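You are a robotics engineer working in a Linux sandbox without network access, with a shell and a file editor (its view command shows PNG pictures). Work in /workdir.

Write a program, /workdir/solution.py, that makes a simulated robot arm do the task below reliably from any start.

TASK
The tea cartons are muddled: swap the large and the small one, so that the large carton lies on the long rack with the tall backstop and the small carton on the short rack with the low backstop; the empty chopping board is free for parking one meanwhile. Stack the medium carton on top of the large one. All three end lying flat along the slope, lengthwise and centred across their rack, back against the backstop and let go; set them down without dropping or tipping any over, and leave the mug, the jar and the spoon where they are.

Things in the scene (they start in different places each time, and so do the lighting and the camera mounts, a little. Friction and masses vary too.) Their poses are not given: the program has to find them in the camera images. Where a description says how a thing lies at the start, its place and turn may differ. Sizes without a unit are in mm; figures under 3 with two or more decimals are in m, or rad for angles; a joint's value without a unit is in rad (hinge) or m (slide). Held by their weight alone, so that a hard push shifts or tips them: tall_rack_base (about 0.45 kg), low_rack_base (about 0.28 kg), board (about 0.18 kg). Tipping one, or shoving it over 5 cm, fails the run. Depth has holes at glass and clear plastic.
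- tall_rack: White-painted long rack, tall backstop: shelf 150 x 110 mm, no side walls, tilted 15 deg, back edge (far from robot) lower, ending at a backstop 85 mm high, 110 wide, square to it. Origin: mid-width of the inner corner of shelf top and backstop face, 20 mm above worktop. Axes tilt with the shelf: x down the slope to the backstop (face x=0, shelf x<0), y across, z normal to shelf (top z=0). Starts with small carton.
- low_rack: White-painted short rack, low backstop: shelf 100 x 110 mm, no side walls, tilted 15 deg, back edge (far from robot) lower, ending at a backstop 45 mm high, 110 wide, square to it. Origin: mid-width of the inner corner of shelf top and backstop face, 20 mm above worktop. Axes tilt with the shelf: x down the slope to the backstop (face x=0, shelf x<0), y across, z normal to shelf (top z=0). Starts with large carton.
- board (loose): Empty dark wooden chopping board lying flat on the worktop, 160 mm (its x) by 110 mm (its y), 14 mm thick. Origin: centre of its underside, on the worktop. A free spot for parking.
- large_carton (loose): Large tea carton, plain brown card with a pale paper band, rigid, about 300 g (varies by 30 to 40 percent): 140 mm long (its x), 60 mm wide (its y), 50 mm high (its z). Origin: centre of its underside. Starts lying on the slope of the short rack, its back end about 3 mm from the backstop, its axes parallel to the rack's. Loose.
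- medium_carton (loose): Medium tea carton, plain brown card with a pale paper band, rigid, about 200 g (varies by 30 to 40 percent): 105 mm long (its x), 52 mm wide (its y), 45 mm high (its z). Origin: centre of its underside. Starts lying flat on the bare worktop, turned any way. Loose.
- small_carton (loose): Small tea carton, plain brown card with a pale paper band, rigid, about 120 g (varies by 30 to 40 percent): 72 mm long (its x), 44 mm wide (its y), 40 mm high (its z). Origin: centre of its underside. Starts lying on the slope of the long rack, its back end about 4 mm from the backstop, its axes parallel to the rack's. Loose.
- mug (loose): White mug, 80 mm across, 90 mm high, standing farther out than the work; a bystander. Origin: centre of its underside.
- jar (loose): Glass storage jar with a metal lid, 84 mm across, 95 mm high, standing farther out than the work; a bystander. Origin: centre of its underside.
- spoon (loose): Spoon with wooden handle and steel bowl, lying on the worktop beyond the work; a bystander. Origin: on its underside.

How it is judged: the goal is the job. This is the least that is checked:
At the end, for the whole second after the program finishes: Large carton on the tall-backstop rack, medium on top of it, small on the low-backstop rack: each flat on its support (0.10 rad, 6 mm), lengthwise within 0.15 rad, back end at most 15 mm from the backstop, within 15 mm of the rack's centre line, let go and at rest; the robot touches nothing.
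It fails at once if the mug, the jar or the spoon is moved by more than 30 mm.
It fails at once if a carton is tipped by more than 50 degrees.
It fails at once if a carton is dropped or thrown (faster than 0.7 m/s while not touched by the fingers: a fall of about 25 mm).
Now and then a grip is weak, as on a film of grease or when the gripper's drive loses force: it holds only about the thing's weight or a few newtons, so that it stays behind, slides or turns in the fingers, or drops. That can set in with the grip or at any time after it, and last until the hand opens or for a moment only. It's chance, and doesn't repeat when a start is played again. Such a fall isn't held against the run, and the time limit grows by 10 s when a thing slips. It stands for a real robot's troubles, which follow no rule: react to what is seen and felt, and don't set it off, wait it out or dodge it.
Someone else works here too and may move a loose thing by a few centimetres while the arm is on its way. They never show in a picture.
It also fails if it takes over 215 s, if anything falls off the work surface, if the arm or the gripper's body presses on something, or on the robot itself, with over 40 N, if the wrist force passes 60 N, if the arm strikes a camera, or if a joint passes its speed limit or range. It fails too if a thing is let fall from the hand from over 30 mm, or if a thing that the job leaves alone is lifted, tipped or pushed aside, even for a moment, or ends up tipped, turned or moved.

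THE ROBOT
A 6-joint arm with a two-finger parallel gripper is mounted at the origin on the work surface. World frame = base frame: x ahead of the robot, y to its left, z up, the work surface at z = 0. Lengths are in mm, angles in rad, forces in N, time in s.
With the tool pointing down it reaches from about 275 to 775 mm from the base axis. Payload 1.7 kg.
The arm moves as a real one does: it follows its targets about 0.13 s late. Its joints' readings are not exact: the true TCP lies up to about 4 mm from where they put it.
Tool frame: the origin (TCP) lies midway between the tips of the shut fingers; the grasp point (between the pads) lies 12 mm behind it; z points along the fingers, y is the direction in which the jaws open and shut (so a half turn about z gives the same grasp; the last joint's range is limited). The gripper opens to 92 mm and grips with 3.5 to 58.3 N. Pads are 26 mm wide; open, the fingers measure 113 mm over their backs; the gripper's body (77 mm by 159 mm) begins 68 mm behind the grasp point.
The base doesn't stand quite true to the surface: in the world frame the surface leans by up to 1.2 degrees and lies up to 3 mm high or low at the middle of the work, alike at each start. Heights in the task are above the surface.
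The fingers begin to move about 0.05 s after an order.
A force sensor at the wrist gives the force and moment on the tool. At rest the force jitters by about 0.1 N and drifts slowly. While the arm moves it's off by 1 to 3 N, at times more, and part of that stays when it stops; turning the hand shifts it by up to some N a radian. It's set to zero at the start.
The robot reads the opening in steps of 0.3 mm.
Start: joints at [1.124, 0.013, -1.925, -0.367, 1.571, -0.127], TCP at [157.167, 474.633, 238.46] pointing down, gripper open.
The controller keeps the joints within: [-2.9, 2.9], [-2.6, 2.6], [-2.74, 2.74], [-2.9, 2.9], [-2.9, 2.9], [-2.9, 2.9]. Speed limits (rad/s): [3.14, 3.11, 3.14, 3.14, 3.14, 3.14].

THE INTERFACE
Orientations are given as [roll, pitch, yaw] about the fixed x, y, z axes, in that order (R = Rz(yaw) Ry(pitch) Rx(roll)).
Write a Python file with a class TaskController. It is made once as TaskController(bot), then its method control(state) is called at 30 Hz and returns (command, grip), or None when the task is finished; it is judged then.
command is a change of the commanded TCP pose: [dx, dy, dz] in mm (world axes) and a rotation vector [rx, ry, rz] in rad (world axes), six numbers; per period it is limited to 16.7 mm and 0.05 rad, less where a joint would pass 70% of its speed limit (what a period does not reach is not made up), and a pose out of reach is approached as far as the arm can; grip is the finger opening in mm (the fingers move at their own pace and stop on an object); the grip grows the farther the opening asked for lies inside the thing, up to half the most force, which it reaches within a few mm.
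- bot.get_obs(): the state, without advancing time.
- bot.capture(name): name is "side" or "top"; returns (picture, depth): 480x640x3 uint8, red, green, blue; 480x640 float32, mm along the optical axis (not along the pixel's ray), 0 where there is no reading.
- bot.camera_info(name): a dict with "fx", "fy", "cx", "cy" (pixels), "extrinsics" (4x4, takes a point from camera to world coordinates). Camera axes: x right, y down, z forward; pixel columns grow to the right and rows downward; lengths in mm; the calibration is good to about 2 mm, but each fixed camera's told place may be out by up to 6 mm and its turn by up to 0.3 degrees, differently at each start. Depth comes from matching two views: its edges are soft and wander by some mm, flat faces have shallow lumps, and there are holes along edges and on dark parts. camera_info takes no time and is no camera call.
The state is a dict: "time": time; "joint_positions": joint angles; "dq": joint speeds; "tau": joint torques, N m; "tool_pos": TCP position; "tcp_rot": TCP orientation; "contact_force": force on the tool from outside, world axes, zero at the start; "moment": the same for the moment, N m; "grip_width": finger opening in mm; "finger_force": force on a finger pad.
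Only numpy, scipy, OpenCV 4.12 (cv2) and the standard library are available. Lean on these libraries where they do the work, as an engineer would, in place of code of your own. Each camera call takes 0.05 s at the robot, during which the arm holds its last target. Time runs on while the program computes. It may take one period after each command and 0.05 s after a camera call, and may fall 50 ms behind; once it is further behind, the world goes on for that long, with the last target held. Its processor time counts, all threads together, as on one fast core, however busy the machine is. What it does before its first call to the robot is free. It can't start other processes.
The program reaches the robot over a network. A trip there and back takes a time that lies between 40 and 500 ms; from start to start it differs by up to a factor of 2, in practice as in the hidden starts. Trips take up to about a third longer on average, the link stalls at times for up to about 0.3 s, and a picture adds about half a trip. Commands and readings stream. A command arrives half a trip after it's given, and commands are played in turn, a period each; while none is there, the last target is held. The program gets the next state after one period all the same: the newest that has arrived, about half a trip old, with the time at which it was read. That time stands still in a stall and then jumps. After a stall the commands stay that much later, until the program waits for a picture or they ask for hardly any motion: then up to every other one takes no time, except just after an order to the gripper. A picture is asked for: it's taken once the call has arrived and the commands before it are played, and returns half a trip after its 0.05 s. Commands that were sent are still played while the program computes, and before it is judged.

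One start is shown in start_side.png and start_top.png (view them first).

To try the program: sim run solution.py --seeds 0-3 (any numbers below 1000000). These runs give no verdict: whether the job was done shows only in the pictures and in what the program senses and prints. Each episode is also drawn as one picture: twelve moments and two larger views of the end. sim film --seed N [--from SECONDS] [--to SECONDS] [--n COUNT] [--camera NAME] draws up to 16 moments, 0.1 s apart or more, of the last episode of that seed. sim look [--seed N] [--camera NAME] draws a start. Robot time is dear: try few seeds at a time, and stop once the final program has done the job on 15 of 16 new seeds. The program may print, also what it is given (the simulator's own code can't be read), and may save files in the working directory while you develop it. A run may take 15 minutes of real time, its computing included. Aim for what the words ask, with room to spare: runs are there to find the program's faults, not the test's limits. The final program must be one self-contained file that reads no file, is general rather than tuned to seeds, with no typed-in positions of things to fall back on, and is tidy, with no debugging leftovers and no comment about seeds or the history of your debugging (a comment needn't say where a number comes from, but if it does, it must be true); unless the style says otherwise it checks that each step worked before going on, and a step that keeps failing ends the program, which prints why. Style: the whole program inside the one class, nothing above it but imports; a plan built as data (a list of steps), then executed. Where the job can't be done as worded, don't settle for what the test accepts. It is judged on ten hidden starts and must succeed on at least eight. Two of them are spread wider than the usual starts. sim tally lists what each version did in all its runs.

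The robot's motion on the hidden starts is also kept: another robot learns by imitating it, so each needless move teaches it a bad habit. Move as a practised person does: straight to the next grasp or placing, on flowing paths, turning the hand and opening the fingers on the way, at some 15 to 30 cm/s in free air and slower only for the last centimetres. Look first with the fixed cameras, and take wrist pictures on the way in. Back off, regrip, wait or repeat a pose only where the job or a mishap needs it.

View /workdir/start_side.png

View /workdir/start_top.png

```bash
cd /workdir; ls -la; sim --help; sim run --help; sim film --help; sim look --help; nproc; python3 -V
```

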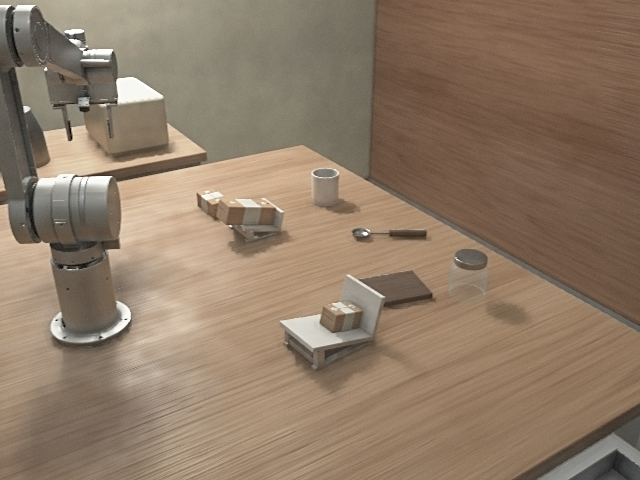

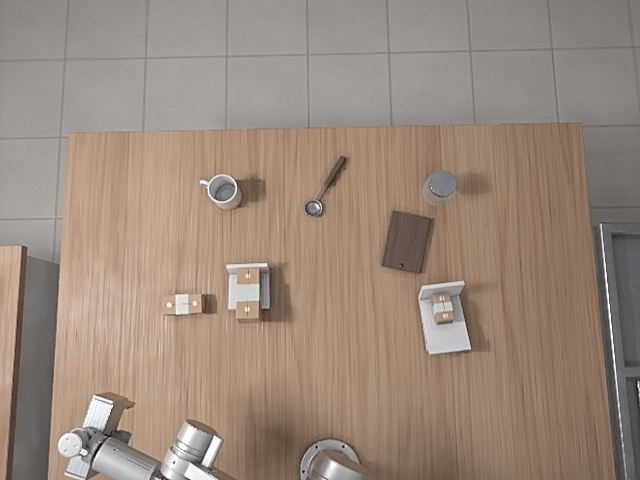

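```text
total 784
drwxr-xr-x  3 agent agent   4096 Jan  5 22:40 .
drwxr-xr-x 23 root  root    4096 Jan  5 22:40 ..
drwxr-xr-x  2 agent agent   4096 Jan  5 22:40 pics
-rw-r--r--  1 agent agent 403748 Jan  1  1970 start_side.png
-rw-r--r--  1 agent agent 382761 Jan  1  1970 start_top.png
usage: sim [-h] {run,look,film,tally} ...

positional arguments:
  {run,look,film,tally}

options:
  -h, --help            show this help message and exit
usage: sim run [-h] [--seeds SEEDS] [--film] program

positional arguments:
  program

options:
  -h, --help     show this help message and exit
  --seeds SEEDS
  --film
usage: sim film [-h] [--seed SEED] [--from START] [--to STOP] [--n N]
                [--camera CAMERA]

options:
  -h, --help       show this help message and exit
  --seed SEED
  --from START
  --to STOP
  --n N
  --camera CAMERA
usage: sim look [-h] [--seed SEED] [--camera CAMERA]

options:
  -h, --help       show this help message and exit
  --seed SEED
  --camera CAMERA
4
Python 3.13.15
```

```bash
cd /workdir; mkdir -p data; cat > probe.py <<'E'
import numpy as np, pickle, os, time
class TaskController:
    def __init__(s, bot): s.bot=bot
    def control(s, st):
        d={'st':st}
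        for n in ('top','side'):
            d[n]=[s.bot.capture(n) for _ in range(3)]; d[n+'_i']=s.bot.camera_info(n)
        d['t']=s.bot.get_obs()['time']
        print(st, d['t'], d['top_i'], d['side_i'], os.getcwd())
        pickle.dump(d,open('data/p%d.pkl'%int(time.time()*1000),'wb'))
        return None
E
sim run probe.py --seeds 0-7; ls data pics
```

```text
seed 0: ran (4.63 s)
  peaks (forces smoothed over 0.04 s; joint_speed as a share of its limit): {'wrist_N': 0.03, 'joint_speed': 0.0}
  printed:
    {'time': 0.0, 'joint_positions': array([ 1.12418304,  0.01328824, -1.9259817 , -0.36719793,  1.57079905,
           -0.12683391]), 'dq': array([ 2.00031595e-04, -1.84521920e-04, -6.86864553e-04,  5.02383127e-04,
           -6.19691242e-04, -7.99575837e-05]), 'tau': array([ 1.13390472e-01, -1.72993634e+01,  1.54922243e+01, -3.17476033e+00,
            1.57788564e-03,  4.45852013e-03]), 'tool_pos': array([157.07215353, 474.41525026, 237.97065073]), 'tcp_rot': array([-3.14142858e+00,  1.26509670e-03,  1.25101704e+00]), 'contact_force': array([0., 0., 0.]), 'moment': array([-4.54392508e-05, -6.39344776e-04,  3.86746304e-04]), 'finger_force': 0.0, 'grip_width': 91.793} 3.1583 {'fx': 577.6941450327027, 'fy': 577.6941450327027, 'cx': 323.28082963155174, 'cy': 239.95171002593378, 'extrinsics': array([[-7.33838217e-03, -9.87584769e-01,  1.56915492e-01,
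             3.51572657e+02],
           [-9.99961812e-01,  6.50264837e-03, -5.83871880e-03,
            -1.21124109e+00],
           [ 4.74586349e-03, -1.56952346e-01, -9.87594774e-01,
             1.57730355e+03],
           [ 0.00000000e+00,  0.00000000e+00,  0.00000000e+00,
             1.00000000e+00]])} {'fx': 638.4190329506074, 'fy': 638.4190329506074, 'cx': 326.0479815376397, 'cy': 237.65331752832154, 'extrinsics': array([[ 8.36997523e-01, -2.34249695e-01,  4.94532331e-01,
            -1.89204309e+02],
           [-5.46966339e-01, -3.84928898e-01,  7.43409421e-01,
            -1.18886545e+03],
           [ 1.62163552e-02, -8.92724383e-01, -4.50311233e-01,
             7.67432511e+02],
           [ 0.00000000e+00,  0.00000000e+00,  0.00000000e+00,
             1.00000000e+00]])} /workdir
seed 1: ran (4.54 s)
  peaks (forces smoothed over 0.04 s; joint_speed as a share of its limit): {'wrist_N': 0.03, 'joint_speed': 0.0}
  printed:
    {'time': 0.0, 'joint_positions': array([ 1.12419874,  0.01330264, -1.9260036 , -0.36721356,  1.57080349,
           -0.12679236]), 'dq': array([-0.00021196,  0.0001059 , -0.00059899,  0.00072554,  0.00052676,
            0.00043988]), 'tau': array([ 1.15749796e-01, -1.73136303e+01,  1.54976091e+01, -3.17314460e+00,
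            1.36004766e-02,  1.02382191e-02]), 'tool_pos': array([157.06199569, 474.41436658, 237.95586089]), 'tcp_rot': array([-3.14142162e+00,  1.28504064e-03,  1.25099121e+00]), 'contact_force': array([0., 0., 0.]), 'moment': array([0.00741037, 0.00493996, 0.00279231]), 'finger_force': 0.0, 'grip_width': 91.793} 3.075 {'fx': 577.6941450327027, 'fy': 577.6941450327027, 'cx': 323.28082963155174, 'cy': 239.95171002593378, 'extrinsics': array([[-1.99302286e-02, -9.86401370e-01,  1.63141424e-01,
             3.33919153e+02],
           [-9.99800613e-01,  1.98643350e-02, -2.03533565e-03,
             9.44442160e+00],
           [-1.23303801e-03, -1.63149460e-01, -9.86600595e-01,
             1.59819730e+03],
           [ 0.00000000e+00,  0.00000000e+00,  0.00000000e+00,
             1.00000000e+00]])} {'fx': 638.4190329506074, 'fy': 638.4190329506074, 'cx': 326.0479815376397, 'cy': 237.65331752832154, 'extrinsics': array([[ 8.27637533e-01, -2.69575376e-01,  4.92285721e-01,
            -1.89738772e+02],
           [-5.61035358e-01, -3.72377852e-01,  7.39306474e-01,
            -1.17447953e+03],
           [-1.59825220e-02, -8.88067482e-01, -4.59435204e-01,
             7.81790568e+02],
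           [ 0.00000000e+00,  0.00000000e+00,  0.00000000e+00,
             1.00000000e+00]])} /workdir
seed 2: ran (3.46 s)
  peaks (forces smoothed over 0.04 s; joint_speed as a share of its limit): {'wrist_N': 0.03, 'joint_speed': 0.0}
  printed:
    {'time': 0.0, 'joint_positions': array([ 1.12421988,  0.01330318, -1.9259935 , -0.36719939,  1.5707864 ,
           -0.12677976]), 'dq': array([-0.00028626, -0.00026607,  0.00028862,  0.0009653 ,  0.00023808,
           -0.00051803]), 'tau': array([ 1.13429556e-01, -1.73232206e+01,  1.54917991e+01, -3.17497722e+00,
            2.56510164e-03, -7.73049745e-03]), 'tool_pos': array([157.05551241, 474.41622939, 237.95773921]), 'tcp_rot': array([-3.14143800e+00,  1.29177168e-03,  1.25099975e+00]), 'contact_force': array([0., 0., 0.]), 'moment': array([-0.00011376,  0.00107656,  0.00081183]), 'finger_force': 0.0, 'grip_width': 91.793} 2.05 {'fx': 577.6941450327027, 'fy': 577.6941450327027, 'cx': 323.28082963155174, 'cy': 239.95171002593378, 'extrinsics': array([[ 1.43156293e-02, -9.86862670e-01,  1.60925862e-01,
             3.45311174e+02],
           [-9.99592019e-01, -1.81028767e-02, -2.20925612e-02,
             2.64207915e+01],
           [ 2.47155450e-02, -1.60543939e-01, -9.86719203e-01,
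             1.60351970e+03],
           [ 0.00000000e+00,  0.00000000e+00,  0.00000000e+00,
             1.00000000e+00]])} {'fx': 638.4190329506074, 'fy': 638.4190329506074, 'cx': 326.0479815376397, 'cy': 237.65331752832154, 'extrinsics': array([[ 8.28665736e-01, -2.48022872e-01,  5.01794533e-01,
            -1.93618144e+02],
           [-5.59419574e-01, -3.97477071e-01,  7.27366289e-01,
            -1.17046217e+03],
           [ 1.90483452e-02, -8.83457205e-01, -4.68124479e-01,
             8.03504731e+02],
           [ 0.00000000e+00,  0.00000000e+00,  0.00000000e+00,
             1.00000000e+00]])} /workdir
seed 3: ran (3.38 s)
  peaks (forces smoothed over 0.04 s; joint_speed as a share of its limit): {'wrist_N': 0.03, 'joint_speed': 0.0}
  printed:
    {'time': 0.0, 'joint_positions': array([ 1.12420465,  0.01330035, -1.92600919, -0.36720118,  1.57082463,
           -0.12680064]), 'dq': array([-3.84372452e-04,  2.98555338e-04, -2.50385409e-05,  1.08389273e-03,
           -2.40618047e-04, -3.78125729e-04]), 'tau': array([ 1.04323525e-01, -1.73393333e+01,  1.54893480e+01, -3.16277116e+00,
            7.69916310e-03, -1.45363387e-03]), 'tool_pos': array([157.05293049, 474.41318036, 237.95178483]), 'tcp_rot': array([-3.14139866e+00,  1.29792170e-03,  1.25100539e+00]), 'contact_force': array([0., 0., 0.]), 'moment': array([-0.00583377,  0.00091373,  0.00444723]), 'finger_force': 0.0, 'grip_width': 91.793} 1.975 {'fx': 577.6941450327027, 'fy': 577.6941450327027, 'cx': 323.28082963155174, 'cy': 239.95171002593378, 'extrinsics': array([[ 2.32497642e-02, -9.90204201e-01,  1.37677479e-01,
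             3.58333936e+02],
           [-9.99729595e-01, -2.30876397e-02,  2.77459665e-03,
             9.62645938e+00],
           [ 4.31230789e-04, -1.37704759e-01, -9.90473227e-01,
             1.60458817e+03],
           [ 0.00000000e+00,  0.00000000e+00,  0.00000000e+00,
             1.00000000e+00]])} {'fx': 638.4190329506074, 'fy': 638.4190329506074, 'cx': 326.0479815376397, 'cy': 237.65331752832154, 'extrinsics': array([[ 8.29185176e-01, -2.36787899e-01,  5.06343198e-01,
            -2.09661924e+02],
           [-5.58610455e-01, -3.83689345e-01,  7.35348112e-01,
            -1.16500882e+03],
           [ 2.01569559e-02, -8.92588358e-01, -4.50421713e-01,
             7.67889724e+02],
           [ 0.00000000e+00,  0.00000000e+00,  0.00000000e+00,
             1.00000000e+00]])} /workdir
seed 4: ran (3.65 s)
  peaks (forces smoothed over 0.04 s; joint_speed as a share of its limit): {'wrist_N': 0.03, 'joint_speed': 0.0}
  printed:
    {'time': 0.0, 'joint_positions': array([ 1.12420244,  0.0133033 , -1.92599794, -0.36718858,  1.57080677,
           -0.12680171]), 'dq': array([-1.63005423e-04,  1.41960631e-04, -2.59699172e-04,  4.84404257e-04,
           -3.97902544e-04,  6.17612363e-05]), 'tau': array([ 1.11532159e-01, -1.73316621e+01,  1.54892993e+01, -3.17066271e+00,
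           -7.16484090e-03, -5.84707967e-03]), 'tool_pos': array([157.05797736, 474.41192292, 237.95334643]), 'tcp_rot': array([-3.14141583e+00,  1.30443745e-03,  1.25100426e+00]), 'contact_force': array([0., 0., 0.]), 'moment': array([ 0.00103487, -0.00193554,  0.00905739]), 'finger_force': 0.0, 'grip_width': 91.793} 2.2417 {'fx': 577.6941450327027, 'fy': 577.6941450327027, 'cx': 323.28082963155174, 'cy': 239.95171002593378, 'extrinsics': array([[ 1.19541986e-02, -9.86300860e-01,  1.64522674e-01,
             3.34951189e+02],
           [-9.99912785e-01, -1.08672961e-02,  7.50493850e-03,
            -3.64493682e+00],
           [-5.61421070e-03, -1.64598041e-01, -9.86344750e-01,
             1.60164539e+03],
           [ 0.00000000e+00,  0.00000000e+00,  0.00000000e+00,
             1.00000000e+00]])} {'fx': 638.4190329506074, 'fy': 638.4190329506074, 'cx': 326.0479815376397, 'cy': 237.65331752832154, 'extrinsics': array([[ 8.50666278e-01, -2.37430679e-01,  4.69034708e-01,
            -1.74208581e+02],
           [-5.25640827e-01, -3.98205690e-01,  7.51753916e-01,
            -1.20156460e+03],
           [ 8.28284689e-03, -8.86035496e-01, -4.63543411e-01,
             7.96550354e+02],
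           [ 0.00000000e+00,  0.00000000e+00,  0.00000000e+00,
             1.00000000e+00]])} /workdir
seed 5: ran (3.76 s)
  peaks (forces smoothed over 0.04 s; joint_speed as a share of its limit): {'wrist_N': 0.03, 'joint_speed': 0.0}
  printed:
    {'time': 0.0, 'joint_positions': array([ 1.12420583,  0.01328665, -1.92600202, -0.36722513,  1.57080975,
           -0.12682144]), 'dq': array([ 6.39986066e-05,  6.29650066e-04, -3.80695772e-04,  2.18588982e-04,
            6.06961575e-05, -8.93249524e-05]), 'tau': array([ 1.12608328e-01, -1.73516025e+01,  1.54784019e+01, -3.16564811e+00,
           -1.00849236e-02,  5.17181766e-03]), 'tool_pos': array([157.0588672 , 474.41921878, 237.9668693 ]), 'tcp_rot': array([-3.14141906e+00,  1.25533503e-03,  1.25102738e+00]), 'contact_force': array([0., 0., 0.]), 'moment': array([-0.00871675, -0.00306578, -0.00074366]), 'finger_force': 0.0, 'grip_width': 91.793} 2.3417 {'fx': 577.6941450327027, 'fy': 577.6941450327027, 'cx': 323.28082963155174, 'cy': 239.95171002593378, 'extrinsics': array([[-1.61991490e-02, -9.87972075e-01,  1.53781554e-01,
             3.43935202e+02],
           [-9.99746016e-01,  1.35943386e-02, -1.79748984e-02,
             2.12521507e+01],
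           [ 1.56681392e-02, -1.54033674e-01, -9.87941363e-01,
             1.58928236e+03],
           [ 0.00000000e+00,  0.00000000e+00,  0.00000000e+00,
             1.00000000e+00]])} {'fx': 638.4190329506074, 'fy': 638.4190329506074, 'cx': 326.0479815376397, 'cy': 237.65331752832154, 'extrinsics': array([[ 8.25112365e-01, -2.63640973e-01,  4.99682922e-01,
            -2.06751554e+02],
           [-5.64744210e-01, -3.59955213e-01,  7.42627917e-01,
            -1.17776916e+03],
           [-1.59236741e-02, -8.94944513e-01, -4.45893210e-01,
             7.87129241e+02],
           [ 0.00000000e+00,  0.00000000e+00,  0.00000000e+00,
             1.00000000e+00]])} /workdir
seed 6: ran (4.08 s)
  peaks (forces smoothed over 0.04 s; joint_speed as a share of its limit): {'wrist_N': 0.03, 'joint_speed': 0.0}
  printed:
    {'time': 0.0, 'joint_positions': array([ 1.12418162,  0.01328407, -1.92600259, -0.36720792,  1.57078118,
           -0.12678247]), 'dq': array([-4.19965859e-04,  5.14541685e-04, -4.63476077e-05,  4.37362984e-04,
           -3.13789369e-04,  1.06208539e-04]), 'tau': array([ 1.08149014e-01, -1.73328104e+01,  1.54910793e+01, -3.16046696e+00,
            1.29774724e-02,  4.97160410e-03]), 'tool_pos': array([157.07439776, 474.40904852, 237.96444282]), 'tcp_rot': array([-3.14144552e+00,  1.27403332e-03,  1.25096420e+00]), 'contact_force': array([0., 0., 0.]), 'moment': array([ 0.00107815, -0.00583339,  0.00402234]), 'finger_force': 0.0, 'grip_width': 91.793} 2.65 {'fx': 577.6941450327027, 'fy': 577.6941450327027, 'cx': 323.28082963155174, 'cy': 239.95171002593378, 'extrinsics': array([[ 1.26131521e-02, -9.89291192e-01,  1.45409233e-01,
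             3.71083852e+02],
           [-9.99889240e-01, -1.36276607e-02, -5.98290489e-03,
            -4.73552713e+00],
           [ 7.90042280e-03, -1.45317664e-01, -9.89353506e-01,
             1.59198518e+03],
           [ 0.00000000e+00,  0.00000000e+00,  0.00000000e+00,
             1.00000000e+00]])} {'fx': 638.4190329506074, 'fy': 638.4190329506074, 'cx': 326.0479815376397, 'cy': 237.65331752832154, 'extrinsics': array([[ 8.45442044e-01, -2.10432209e-01,  4.90862542e-01,
            -1.89145531e+02],
           [-5.32827866e-01, -3.94924212e-01,  7.48417886e-01,
            -1.18825083e+03],
           [ 3.63622734e-02, -8.94289188e-01, -4.46009678e-01,
             7.80692424e+02],
           [ 0.00000000e+00,  0.00000000e+00,  0.00000000e+00,
             1.00000000e+00]])} /workdir
seed 7: ran (3.43 s)
  peaks (forces smoothed over 0.04 s; joint_speed as a share of its limit): {'wrist_N': 0.03, 'joint_speed': 0.0}
  printed:
    {'time': 0.0, 'joint_positions': array([ 1.12418738,  0.01330383, -1.92600593, -0.36723116,  1.57080689,
           -0.12681636]), 'dq': array([-3.35466369e-04,  2.33864858e-05, -5.87597055e-05,  8.03994392e-04,
            3.71089623e-04, -4.24339292e-04]), 'tau': array([ 1.11249653e-01, -1.73205439e+01,  1.54822608e+01, -3.15009116e+00,
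           -5.77143538e-03, -1.50238242e-02]), 'tool_pos': array([157.06805241, 474.41573867, 237.95762477]), 'tcp_rot': array([-3.14141999e+00,  1.27064827e-03,  1.25100384e+00]), 'contact_force': array([0., 0., 0.]), 'moment': array([ 0.00687421, -0.00239606, -0.00634699]), 'finger_force': 0.0, 'grip_width': 91.793} 2.025 {'fx': 577.6941450327027, 'fy': 577.6941450327027, 'cx': 323.28082963155174, 'cy': 239.95171002593378, 'extrinsics': array([[ 2.96172223e-02, -9.85489994e-01,  1.67129565e-01,
             3.30827763e+02],
           [-9.99554844e-01, -2.85984916e-02,  8.49945774e-03,
            -4.59599783e-02],
           [-3.59647710e-03, -1.67306897e-01, -9.85898305e-01,
             1.58222889e+03],
           [ 0.00000000e+00,  0.00000000e+00,  0.00000000e+00,
             1.00000000e+00]])} {'fx': 638.4190329506074, 'fy': 638.4190329506074, 'cx': 326.0479815376397, 'cy': 237.65331752832154, 'extrinsics': array([[ 8.33859236e-01, -2.67839880e-01,  4.82639176e-01,
            -2.07788453e+02],
           [-5.51680999e-01, -3.75763649e-01,  7.44613830e-01,
            -1.19304410e+03],
           [-1.80790215e-02, -8.87165982e-01, -4.61096161e-01,
             7.87754755e+02],
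           [ 0.00000000e+00,  0.00000000e+00,  0.00000000e+00,
             1.00000000e+00]])} /workdir
8 run
data:
p1799213690788.pkl
p1799213690818.pkl
p1799213691247.pkl
p1799213691251.pkl
p1799213695910.pkl
p1799213695937.pkl
p1799213696436.pkl
p1799213696451.pkl

pics:
```

```bash
cd /workdir; cat > v.py <<'E'
import numpy as np,pickle,glob,cv2
fs=sorted(glob.glob('data/p*.pkl'))
D=[pickle.load(open(f,'rb')) for f in fs]
cv2.imwrite('a.png',np.vstack([np.hstack([D[i*2+j]['top'][0][0][110:450,:,::-1] for j in range(2)]) for i in range(4)]))
def cloud(dep,i):
    v,u=np.mgrid[:480,:640];E=i['extrinsics']
    return np.dstack([(u-i['cx'])/i['fx']*dep,(v-i['cy'])/i['fy']*dep,dep])@E[:3,:3].T+E[:3,3]
d=D[0];rows=[]
for n,(a,b,c,e) in (('top',(190,390,130,510)),('side',(180,380,130,510))):
    im,dep=d[n][0];P=cloud(dep,d[n+'_i'])
    h=cv2.applyColorMap(np.clip((P[...,2]+15)*2,0,255).astype('u1'),cv2.COLORMAP_TURBO);h[dep==0]=0
    rows.append(cv2.resize(np.hstack([im[a:b,c:e,::-1],h[a:b,c:e]]),None,fx=2.5,fy=2.5,interpolation=cv2.INTER_NEAREST))
cv2.imwrite('b.png',np.vstack(rows))
for d in D:
  for n in('top','side'):
    P=cloud(d[n][0][1],d[n+'_i']);m=(P[...,0]>200)&(P[...,0]<800)&(abs(P[...,1])<500)&(abs(P[...,2])<20)
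    Q=P[m];A=np.c_[Q[:,0]-500,Q[:,1],np.ones(len(Q))];k=np.ones(len(Q),bool)
    for _ in range(4):
        c=np.linalg.lstsq(A[k],Q[k,2])[0];r=Q[:,2]-A@c;k=abs(r)<3*r[k].std()
    dd=(d[n][1][1]-d[n][0][1])[m&(d[n][1][1]>0)]
    print(n,c.round(4),r[k].std().round(2),np.median(abs(dd))*1.48)
E
python3 v.py
```

View /workdir/a.png

View /workdir/b.png

```text
top [ 0.0089 -0.007   3.8506] 4.59 5.514229
side [ 0.0102 -0.0077 -6.8906] 2.6 5.1767483
top [ 1.0900e-02 -2.7000e-03  4.5837e+00] 4.52 5.464004
side [ 1.4200e-02 -1.8000e-03  3.8057e+00] 3.13 5.4712305
top [ 0.0097 -0.0022 -1.5068] 4.48 5.451538
side [ 4.0000e-03 -1.0000e-03 -2.9339e+00] 2.78 5.338894
top [ 5.7000e-03  1.3000e-03 -3.9063e+00] 4.51 5.60989
side [ 6.2000e-03 -3.5000e-03 -7.2646e+00] 2.77 5.3130593
top [ 0.0078 -0.0032 -1.2729] 4.55 5.5364504
side [ 8.4000e-03 -1.1000e-03  4.2224e+00] 2.89 5.4662623
top [ 0.0067 -0.0038  0.0716] 4.6 5.528772
side [ 5.6000e-03 -1.5000e-03 -1.5689e+00] 2.83 5.2260695
top [ 0.0118 -0.0052 -2.7754] 4.52 5.4797215
side [ 8.3000e-03 -1.9000e-03 -2.3796e+00] 2.79 5.284966
top [ 0.0088 -0.0079  0.3259] 4.58 5.463281
side [ 0.0139 -0.0036  0.5705] 2.54 5.1926465
```

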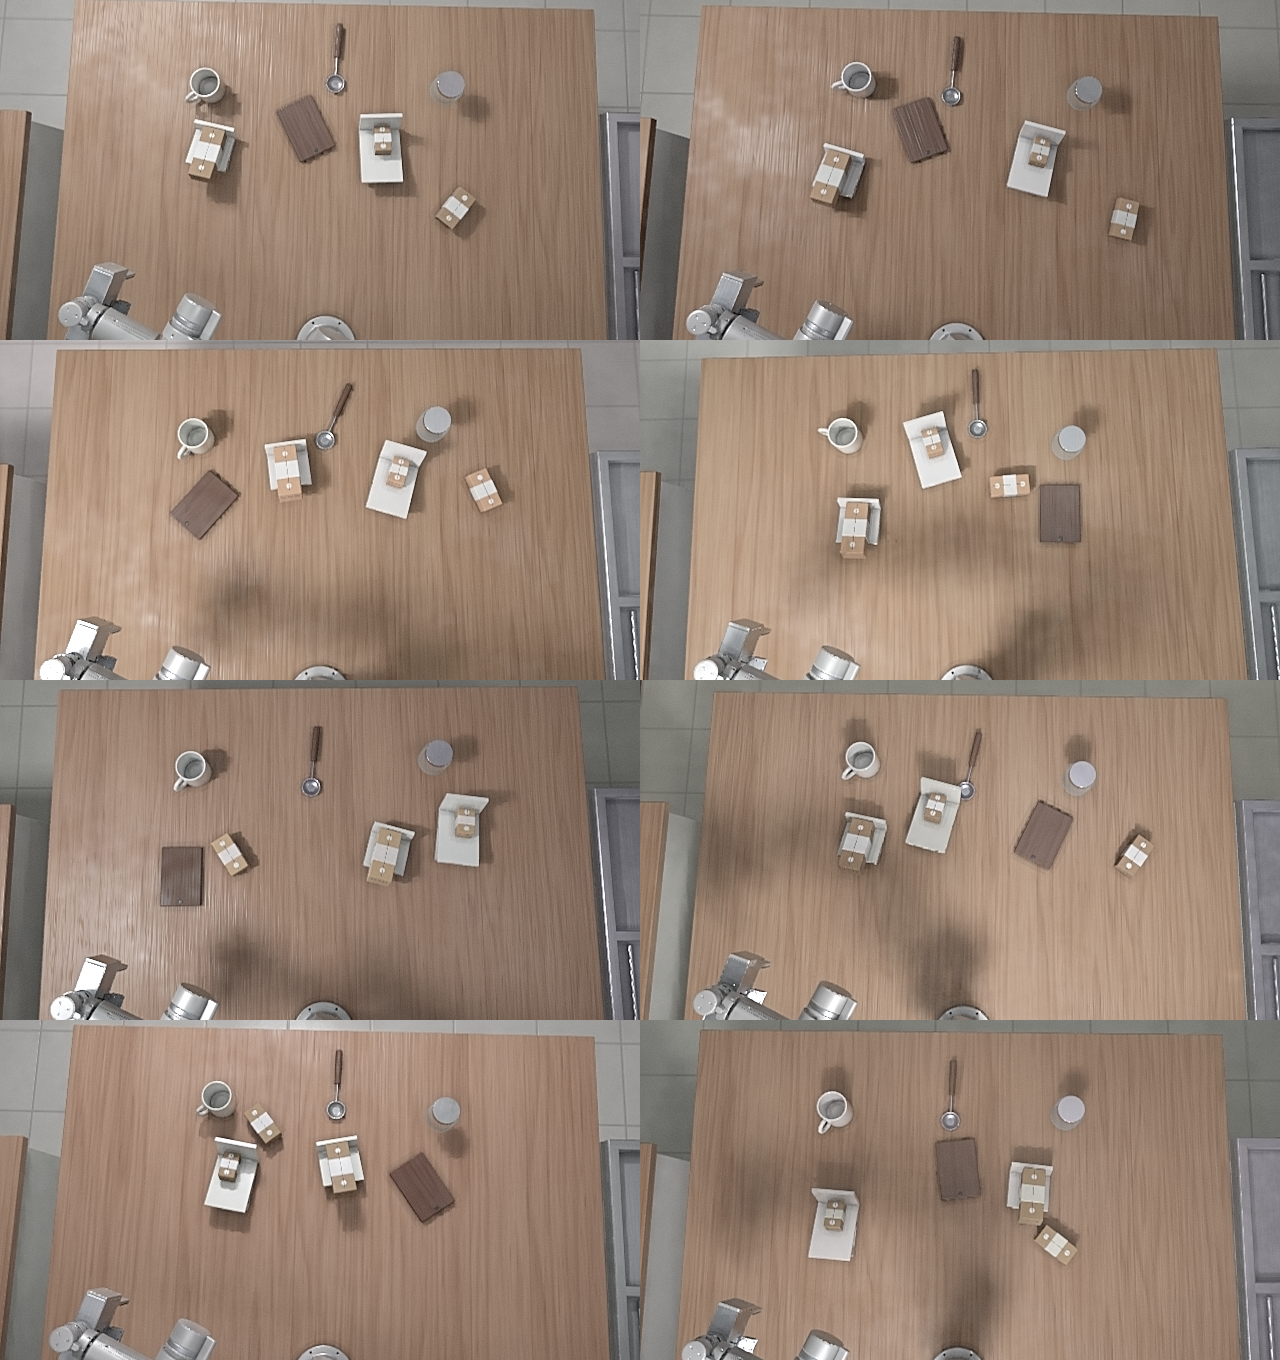

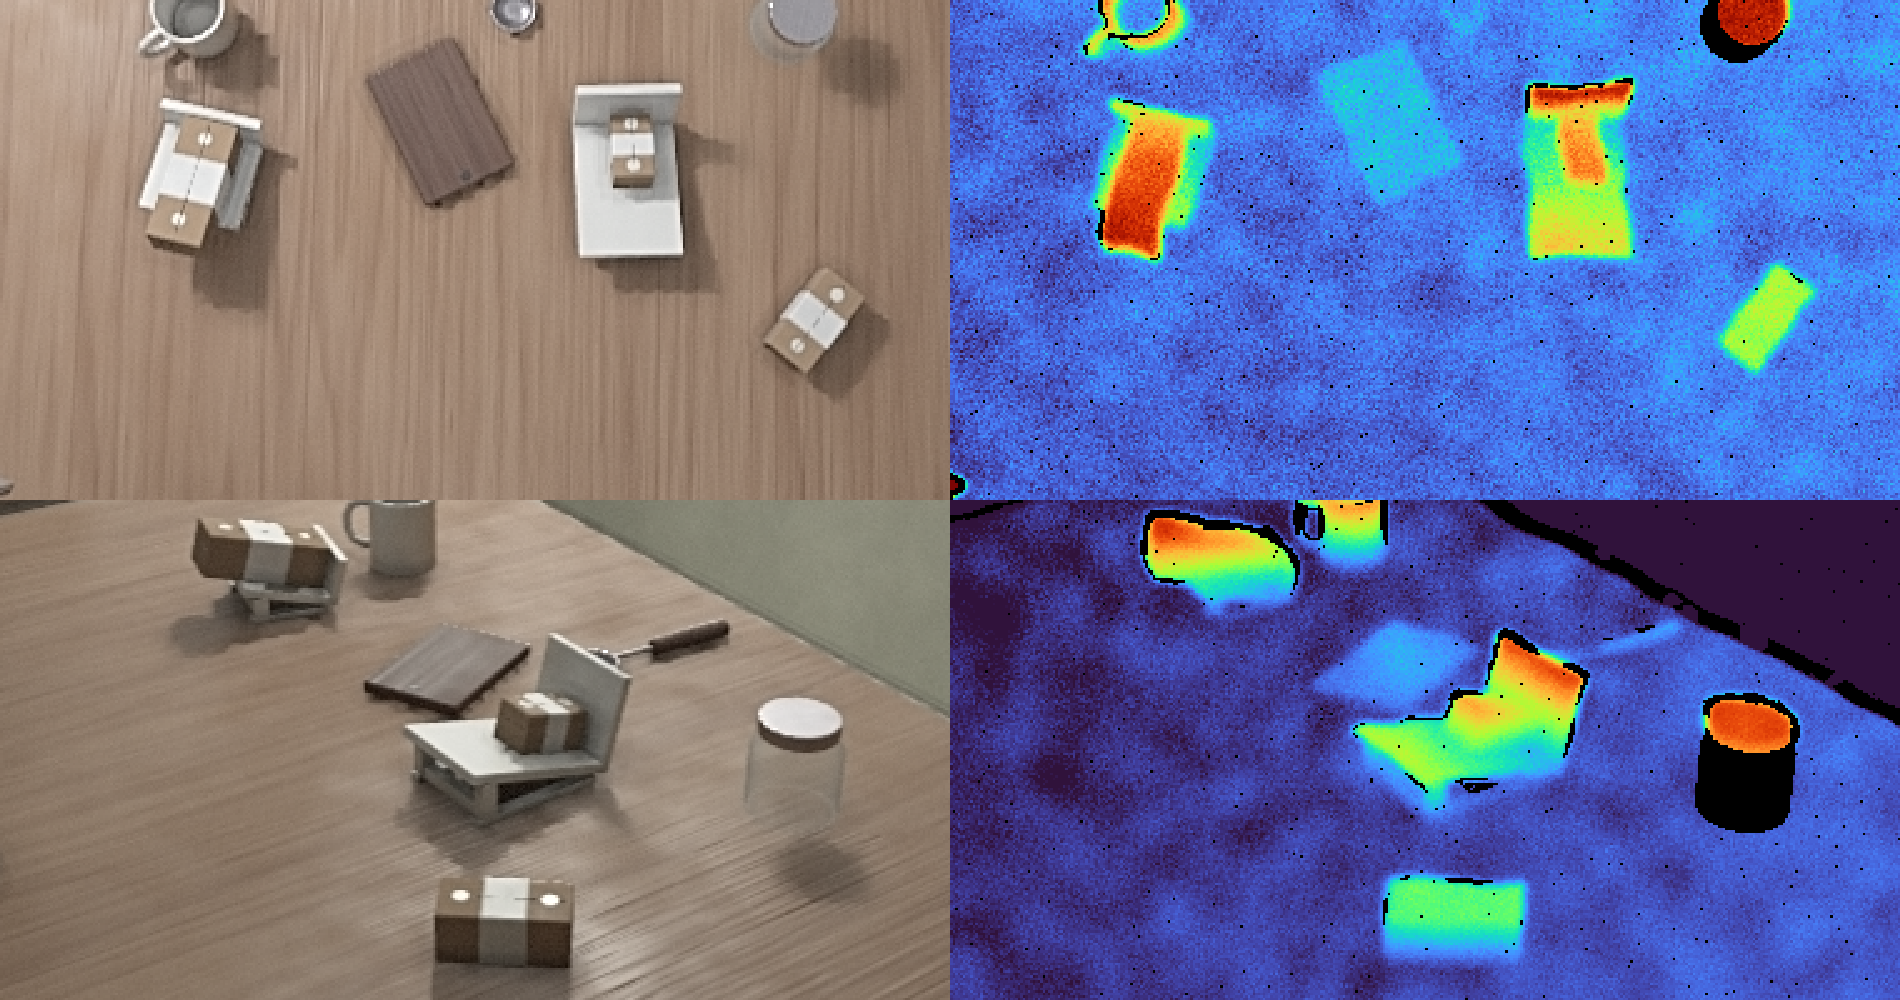

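```bash
cd /workdir; cat > v2.py <<'E'
import numpy as np,pickle,glob,cv2
D=[pickle.load(open(f,'rb')) for f in sorted(glob.glob('data/p*.pkl'))]
def crop(k,n,u,v,r=50):
    im=np.mean([c[0] for c in D[k][n]],0).astype('u1')[...,::-1]
    return cv2.resize(cv2.getRectSubPix(im,(2*r,2*r),(u-.5,v-.5)),(480,480),interpolation=cv2.INTER_CUBIC)
cv2.imwrite('a.png',np.vstack([np.hstack([crop(0,'side',85,310,70),crop(3,'side',85,310,70),crop(0,'top',326,430),crop(7,'top',326,430)]),
np.hstack([crop(0,'side',337,270,55),crop(0,'side',238,205),crop(0,'top',381,258),crop(0,'top',210,260)]),
np.hstack([crop(0,'side',331,348,40),crop(0,'top',455,318,30),crop(0,'side',80,100,70),crop(4,'side',440,310,70)])]))
E
python3 v2.py
```

View /workdir/a.png

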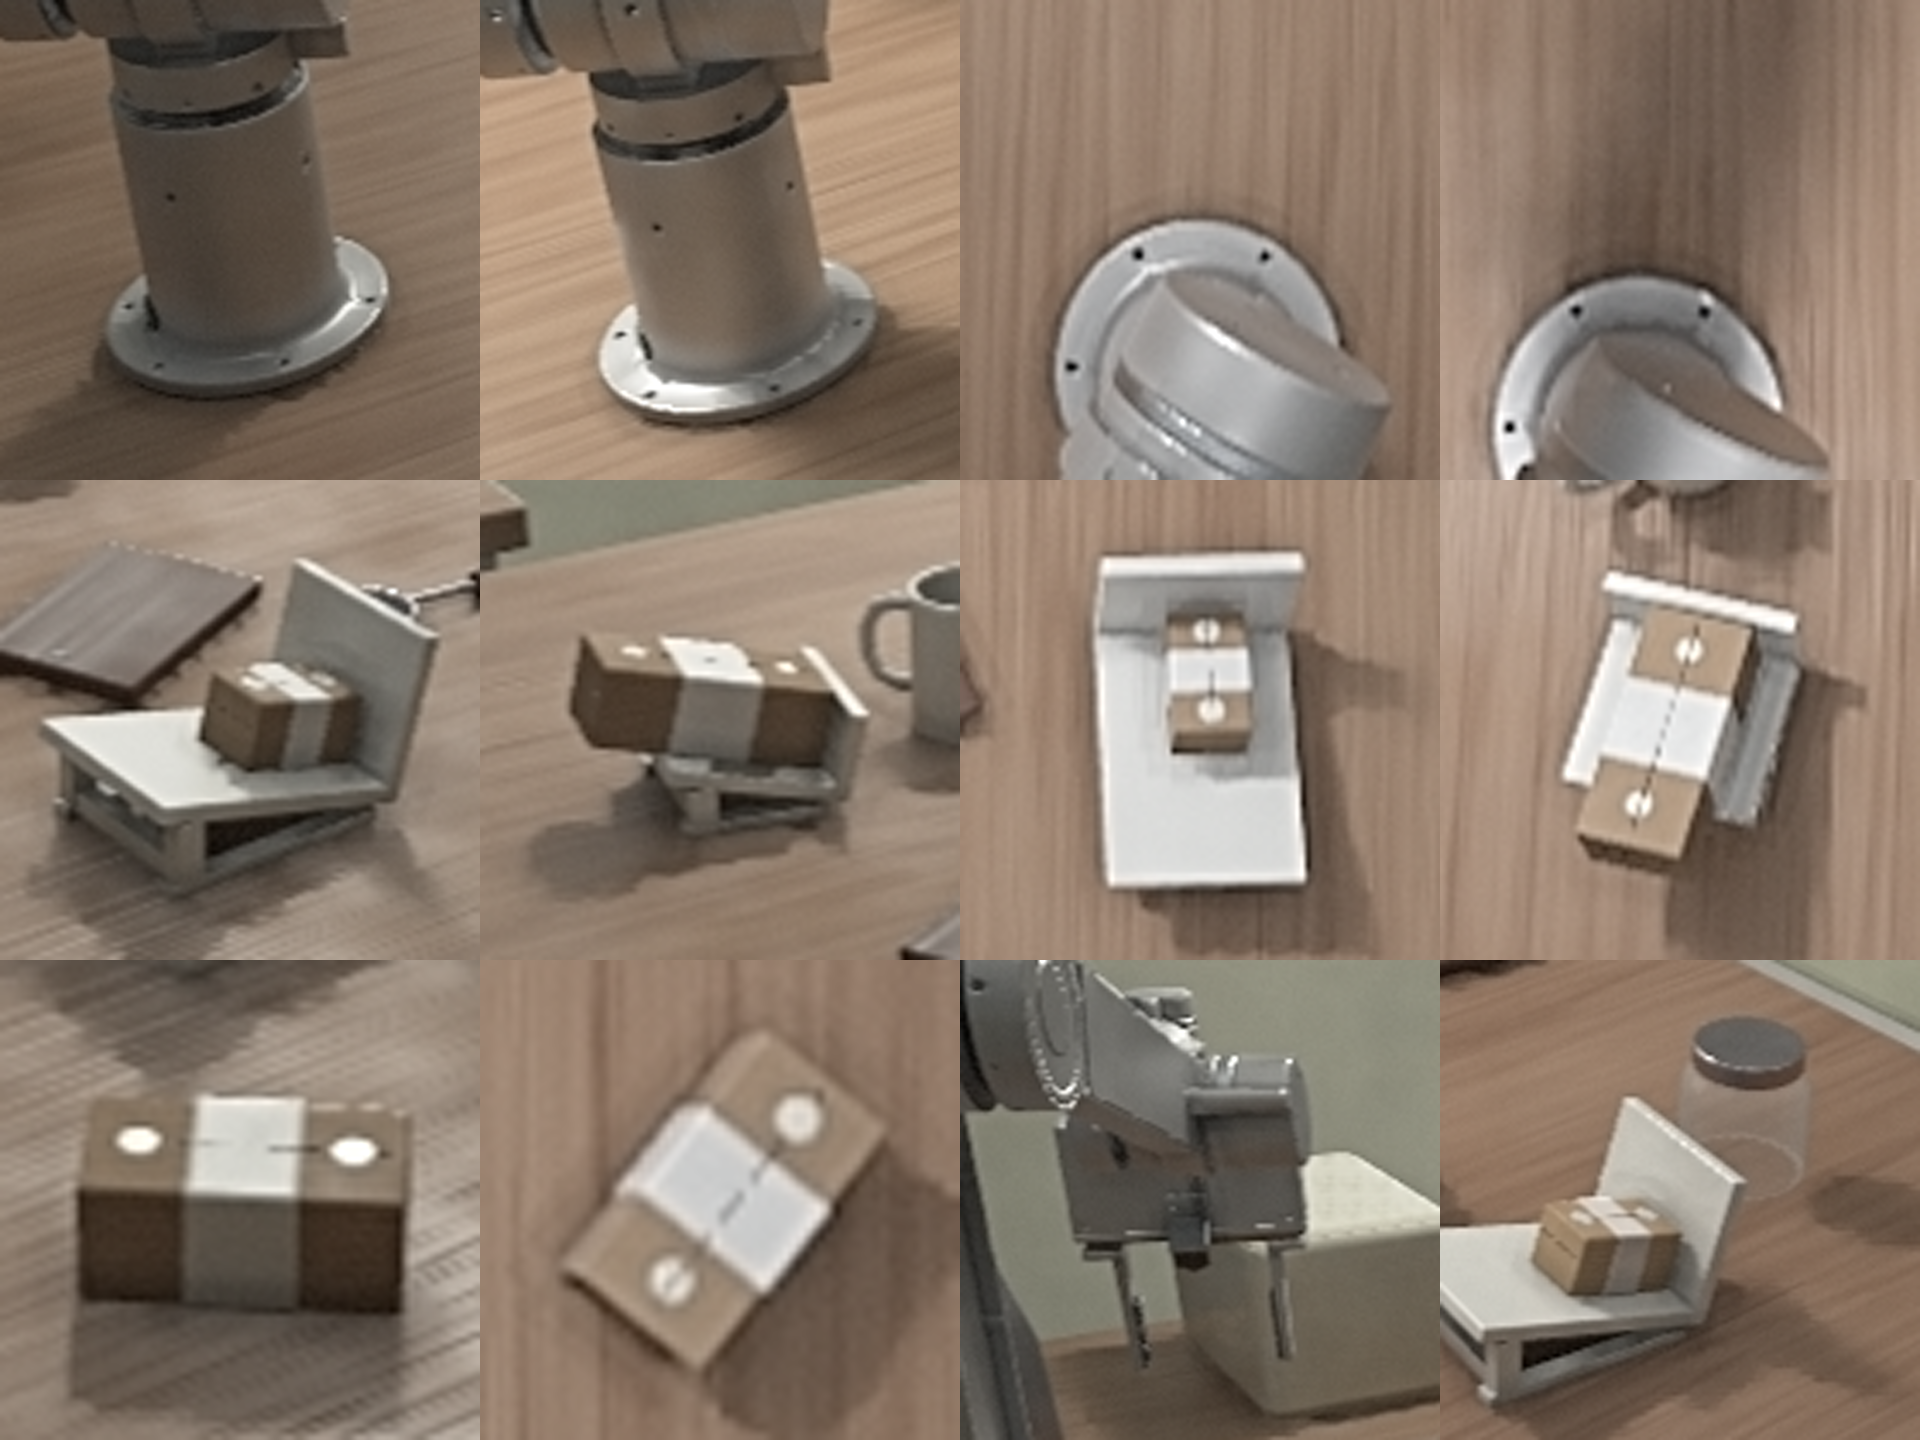

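```bash
cd /workdir; cat > v3.py <<'E'
import numpy as np,pickle,glob,cv2
from scipy import ndimage as ni, optimize as op
D=[pickle.load(open(f,'rb')) for f in sorted(glob.glob('data/p*.pkl'))]
def proj(P,i):
    E=i['extrinsics'];c=(P-E[:3,3])@E[:3,:3];return c[...,:2]/c[...,2:]*[i['fx'],i['fy']]+[i['cx'],i['cy']]
rows=[]
for n,ang in(('top',[-30,30,90]),('side',[150,210,270,330])):
  row=[]
  for d in D:
    g=np.mgrid[120:-120:-1,120:-120:-1].transpose(1,2,0);P=np.dstack([g,np.full((240,240),10)])
    uv=proj(P,d[n+'_i']).astype('f4');im=d[n][0][0]
    row.append(cv2.remap(im[...,::-1].copy(),uv,None,cv2.INTER_CUBIC))
    L=np.log(im.mean(2).astype('f4')+10);b=cv2.GaussianBlur(cv2.morphologyEx(L,cv2.MORPH_BLACKHAT,np.ones((5,5))),(0,0),.8)
    def f(x):
        a=np.radians(ang)+x[3]/80;u=proj(np.c_[x[0]+x[2]*np.cos(a),x[1]+x[2]*np.sin(a),0*a+10],d[n+'_i']);return ni.map_coordinates(b,u.T[::-1],order=1)
    x=min(([i,j,r,0] for i in range(-24,25,2) for j in range(-24,25,2) for r in (76,79,82)),key=lambda x:-np.sqrt(f(x)).sum())
    x=op.minimize(lambda x:-np.sqrt(f(x)).sum(),x,method='Powell').x
    print(n,x.round(1),f(x).round(2))
  rows.append(np.hstack(row))
for n,s in (('top',np.s_[170:370,60:540]),('side',np.s_[170:390,60:540])):
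  rows.append(np.hstack([cv2.applyColorMap(np.clip((np.log((d[n][0][0][...,0]+10.)/(d[n][0][0][...,2]+10.))+.1)*300,0,255).astype('u1')[s],cv2.COLORMAP_TURBO) for d in (D[0],D[3],D[4],D[6])]))
cv2.imwrite('a.png',np.vstack(rows))
E
python3 v3.py
```

View /workdir/a.png

```text
top [ 0.9 -5.  70.   0.1] [0.87 0.98 1.09]
top [ 7.4  0.7 70.9  0.7] [1.09 1.13 0.86]
top [ 4.5 -4.1 78.9  0.1] [0.61 0.03 1.35]
top [-4.2  2.7 79.  -0. ] [0.43 0.02 1.19]
top [-0.   3.6 70.7 -0.8] [1.05 1.04 0.93]
top [-4.6 -5.6 78.4 -0.7] [0.49 0.05 1.12]
top [ 2.1 -3.6 70.1  0.8] [0.9  1.11 1.03]
top [ -2.8 -13.9  79.    0. ] [0.32 0.02 1.24]
side [ -3.5 -23.1  79.   -0. ] [0.04 0.23 0.41 0.16]
side [ -0.3 -16.1  73.9  -4.6] [0.04 0.3  0.26 0.45]
side [-5.6 -8.  82.5 -0. ] [0.09 0.48 0.24 0.26]
side [ 16.1 -24.   76.    0. ] [0.48 0.15 0.29 0.  ]
side [-1.5  5.6 71.2  0.9] [0.4  0.53 0.48 0.42]
side [ -5.8 -19.3  76.   -0. ] [0.02 0.26 0.43 0.29]
side [ -8.4 -16.1  76.    0. ] [0.02 0.35 0.51 0.15]
side [  1.7 -14.7  76.   -0. ] [0.01 0.24 0.58 0.29]
```

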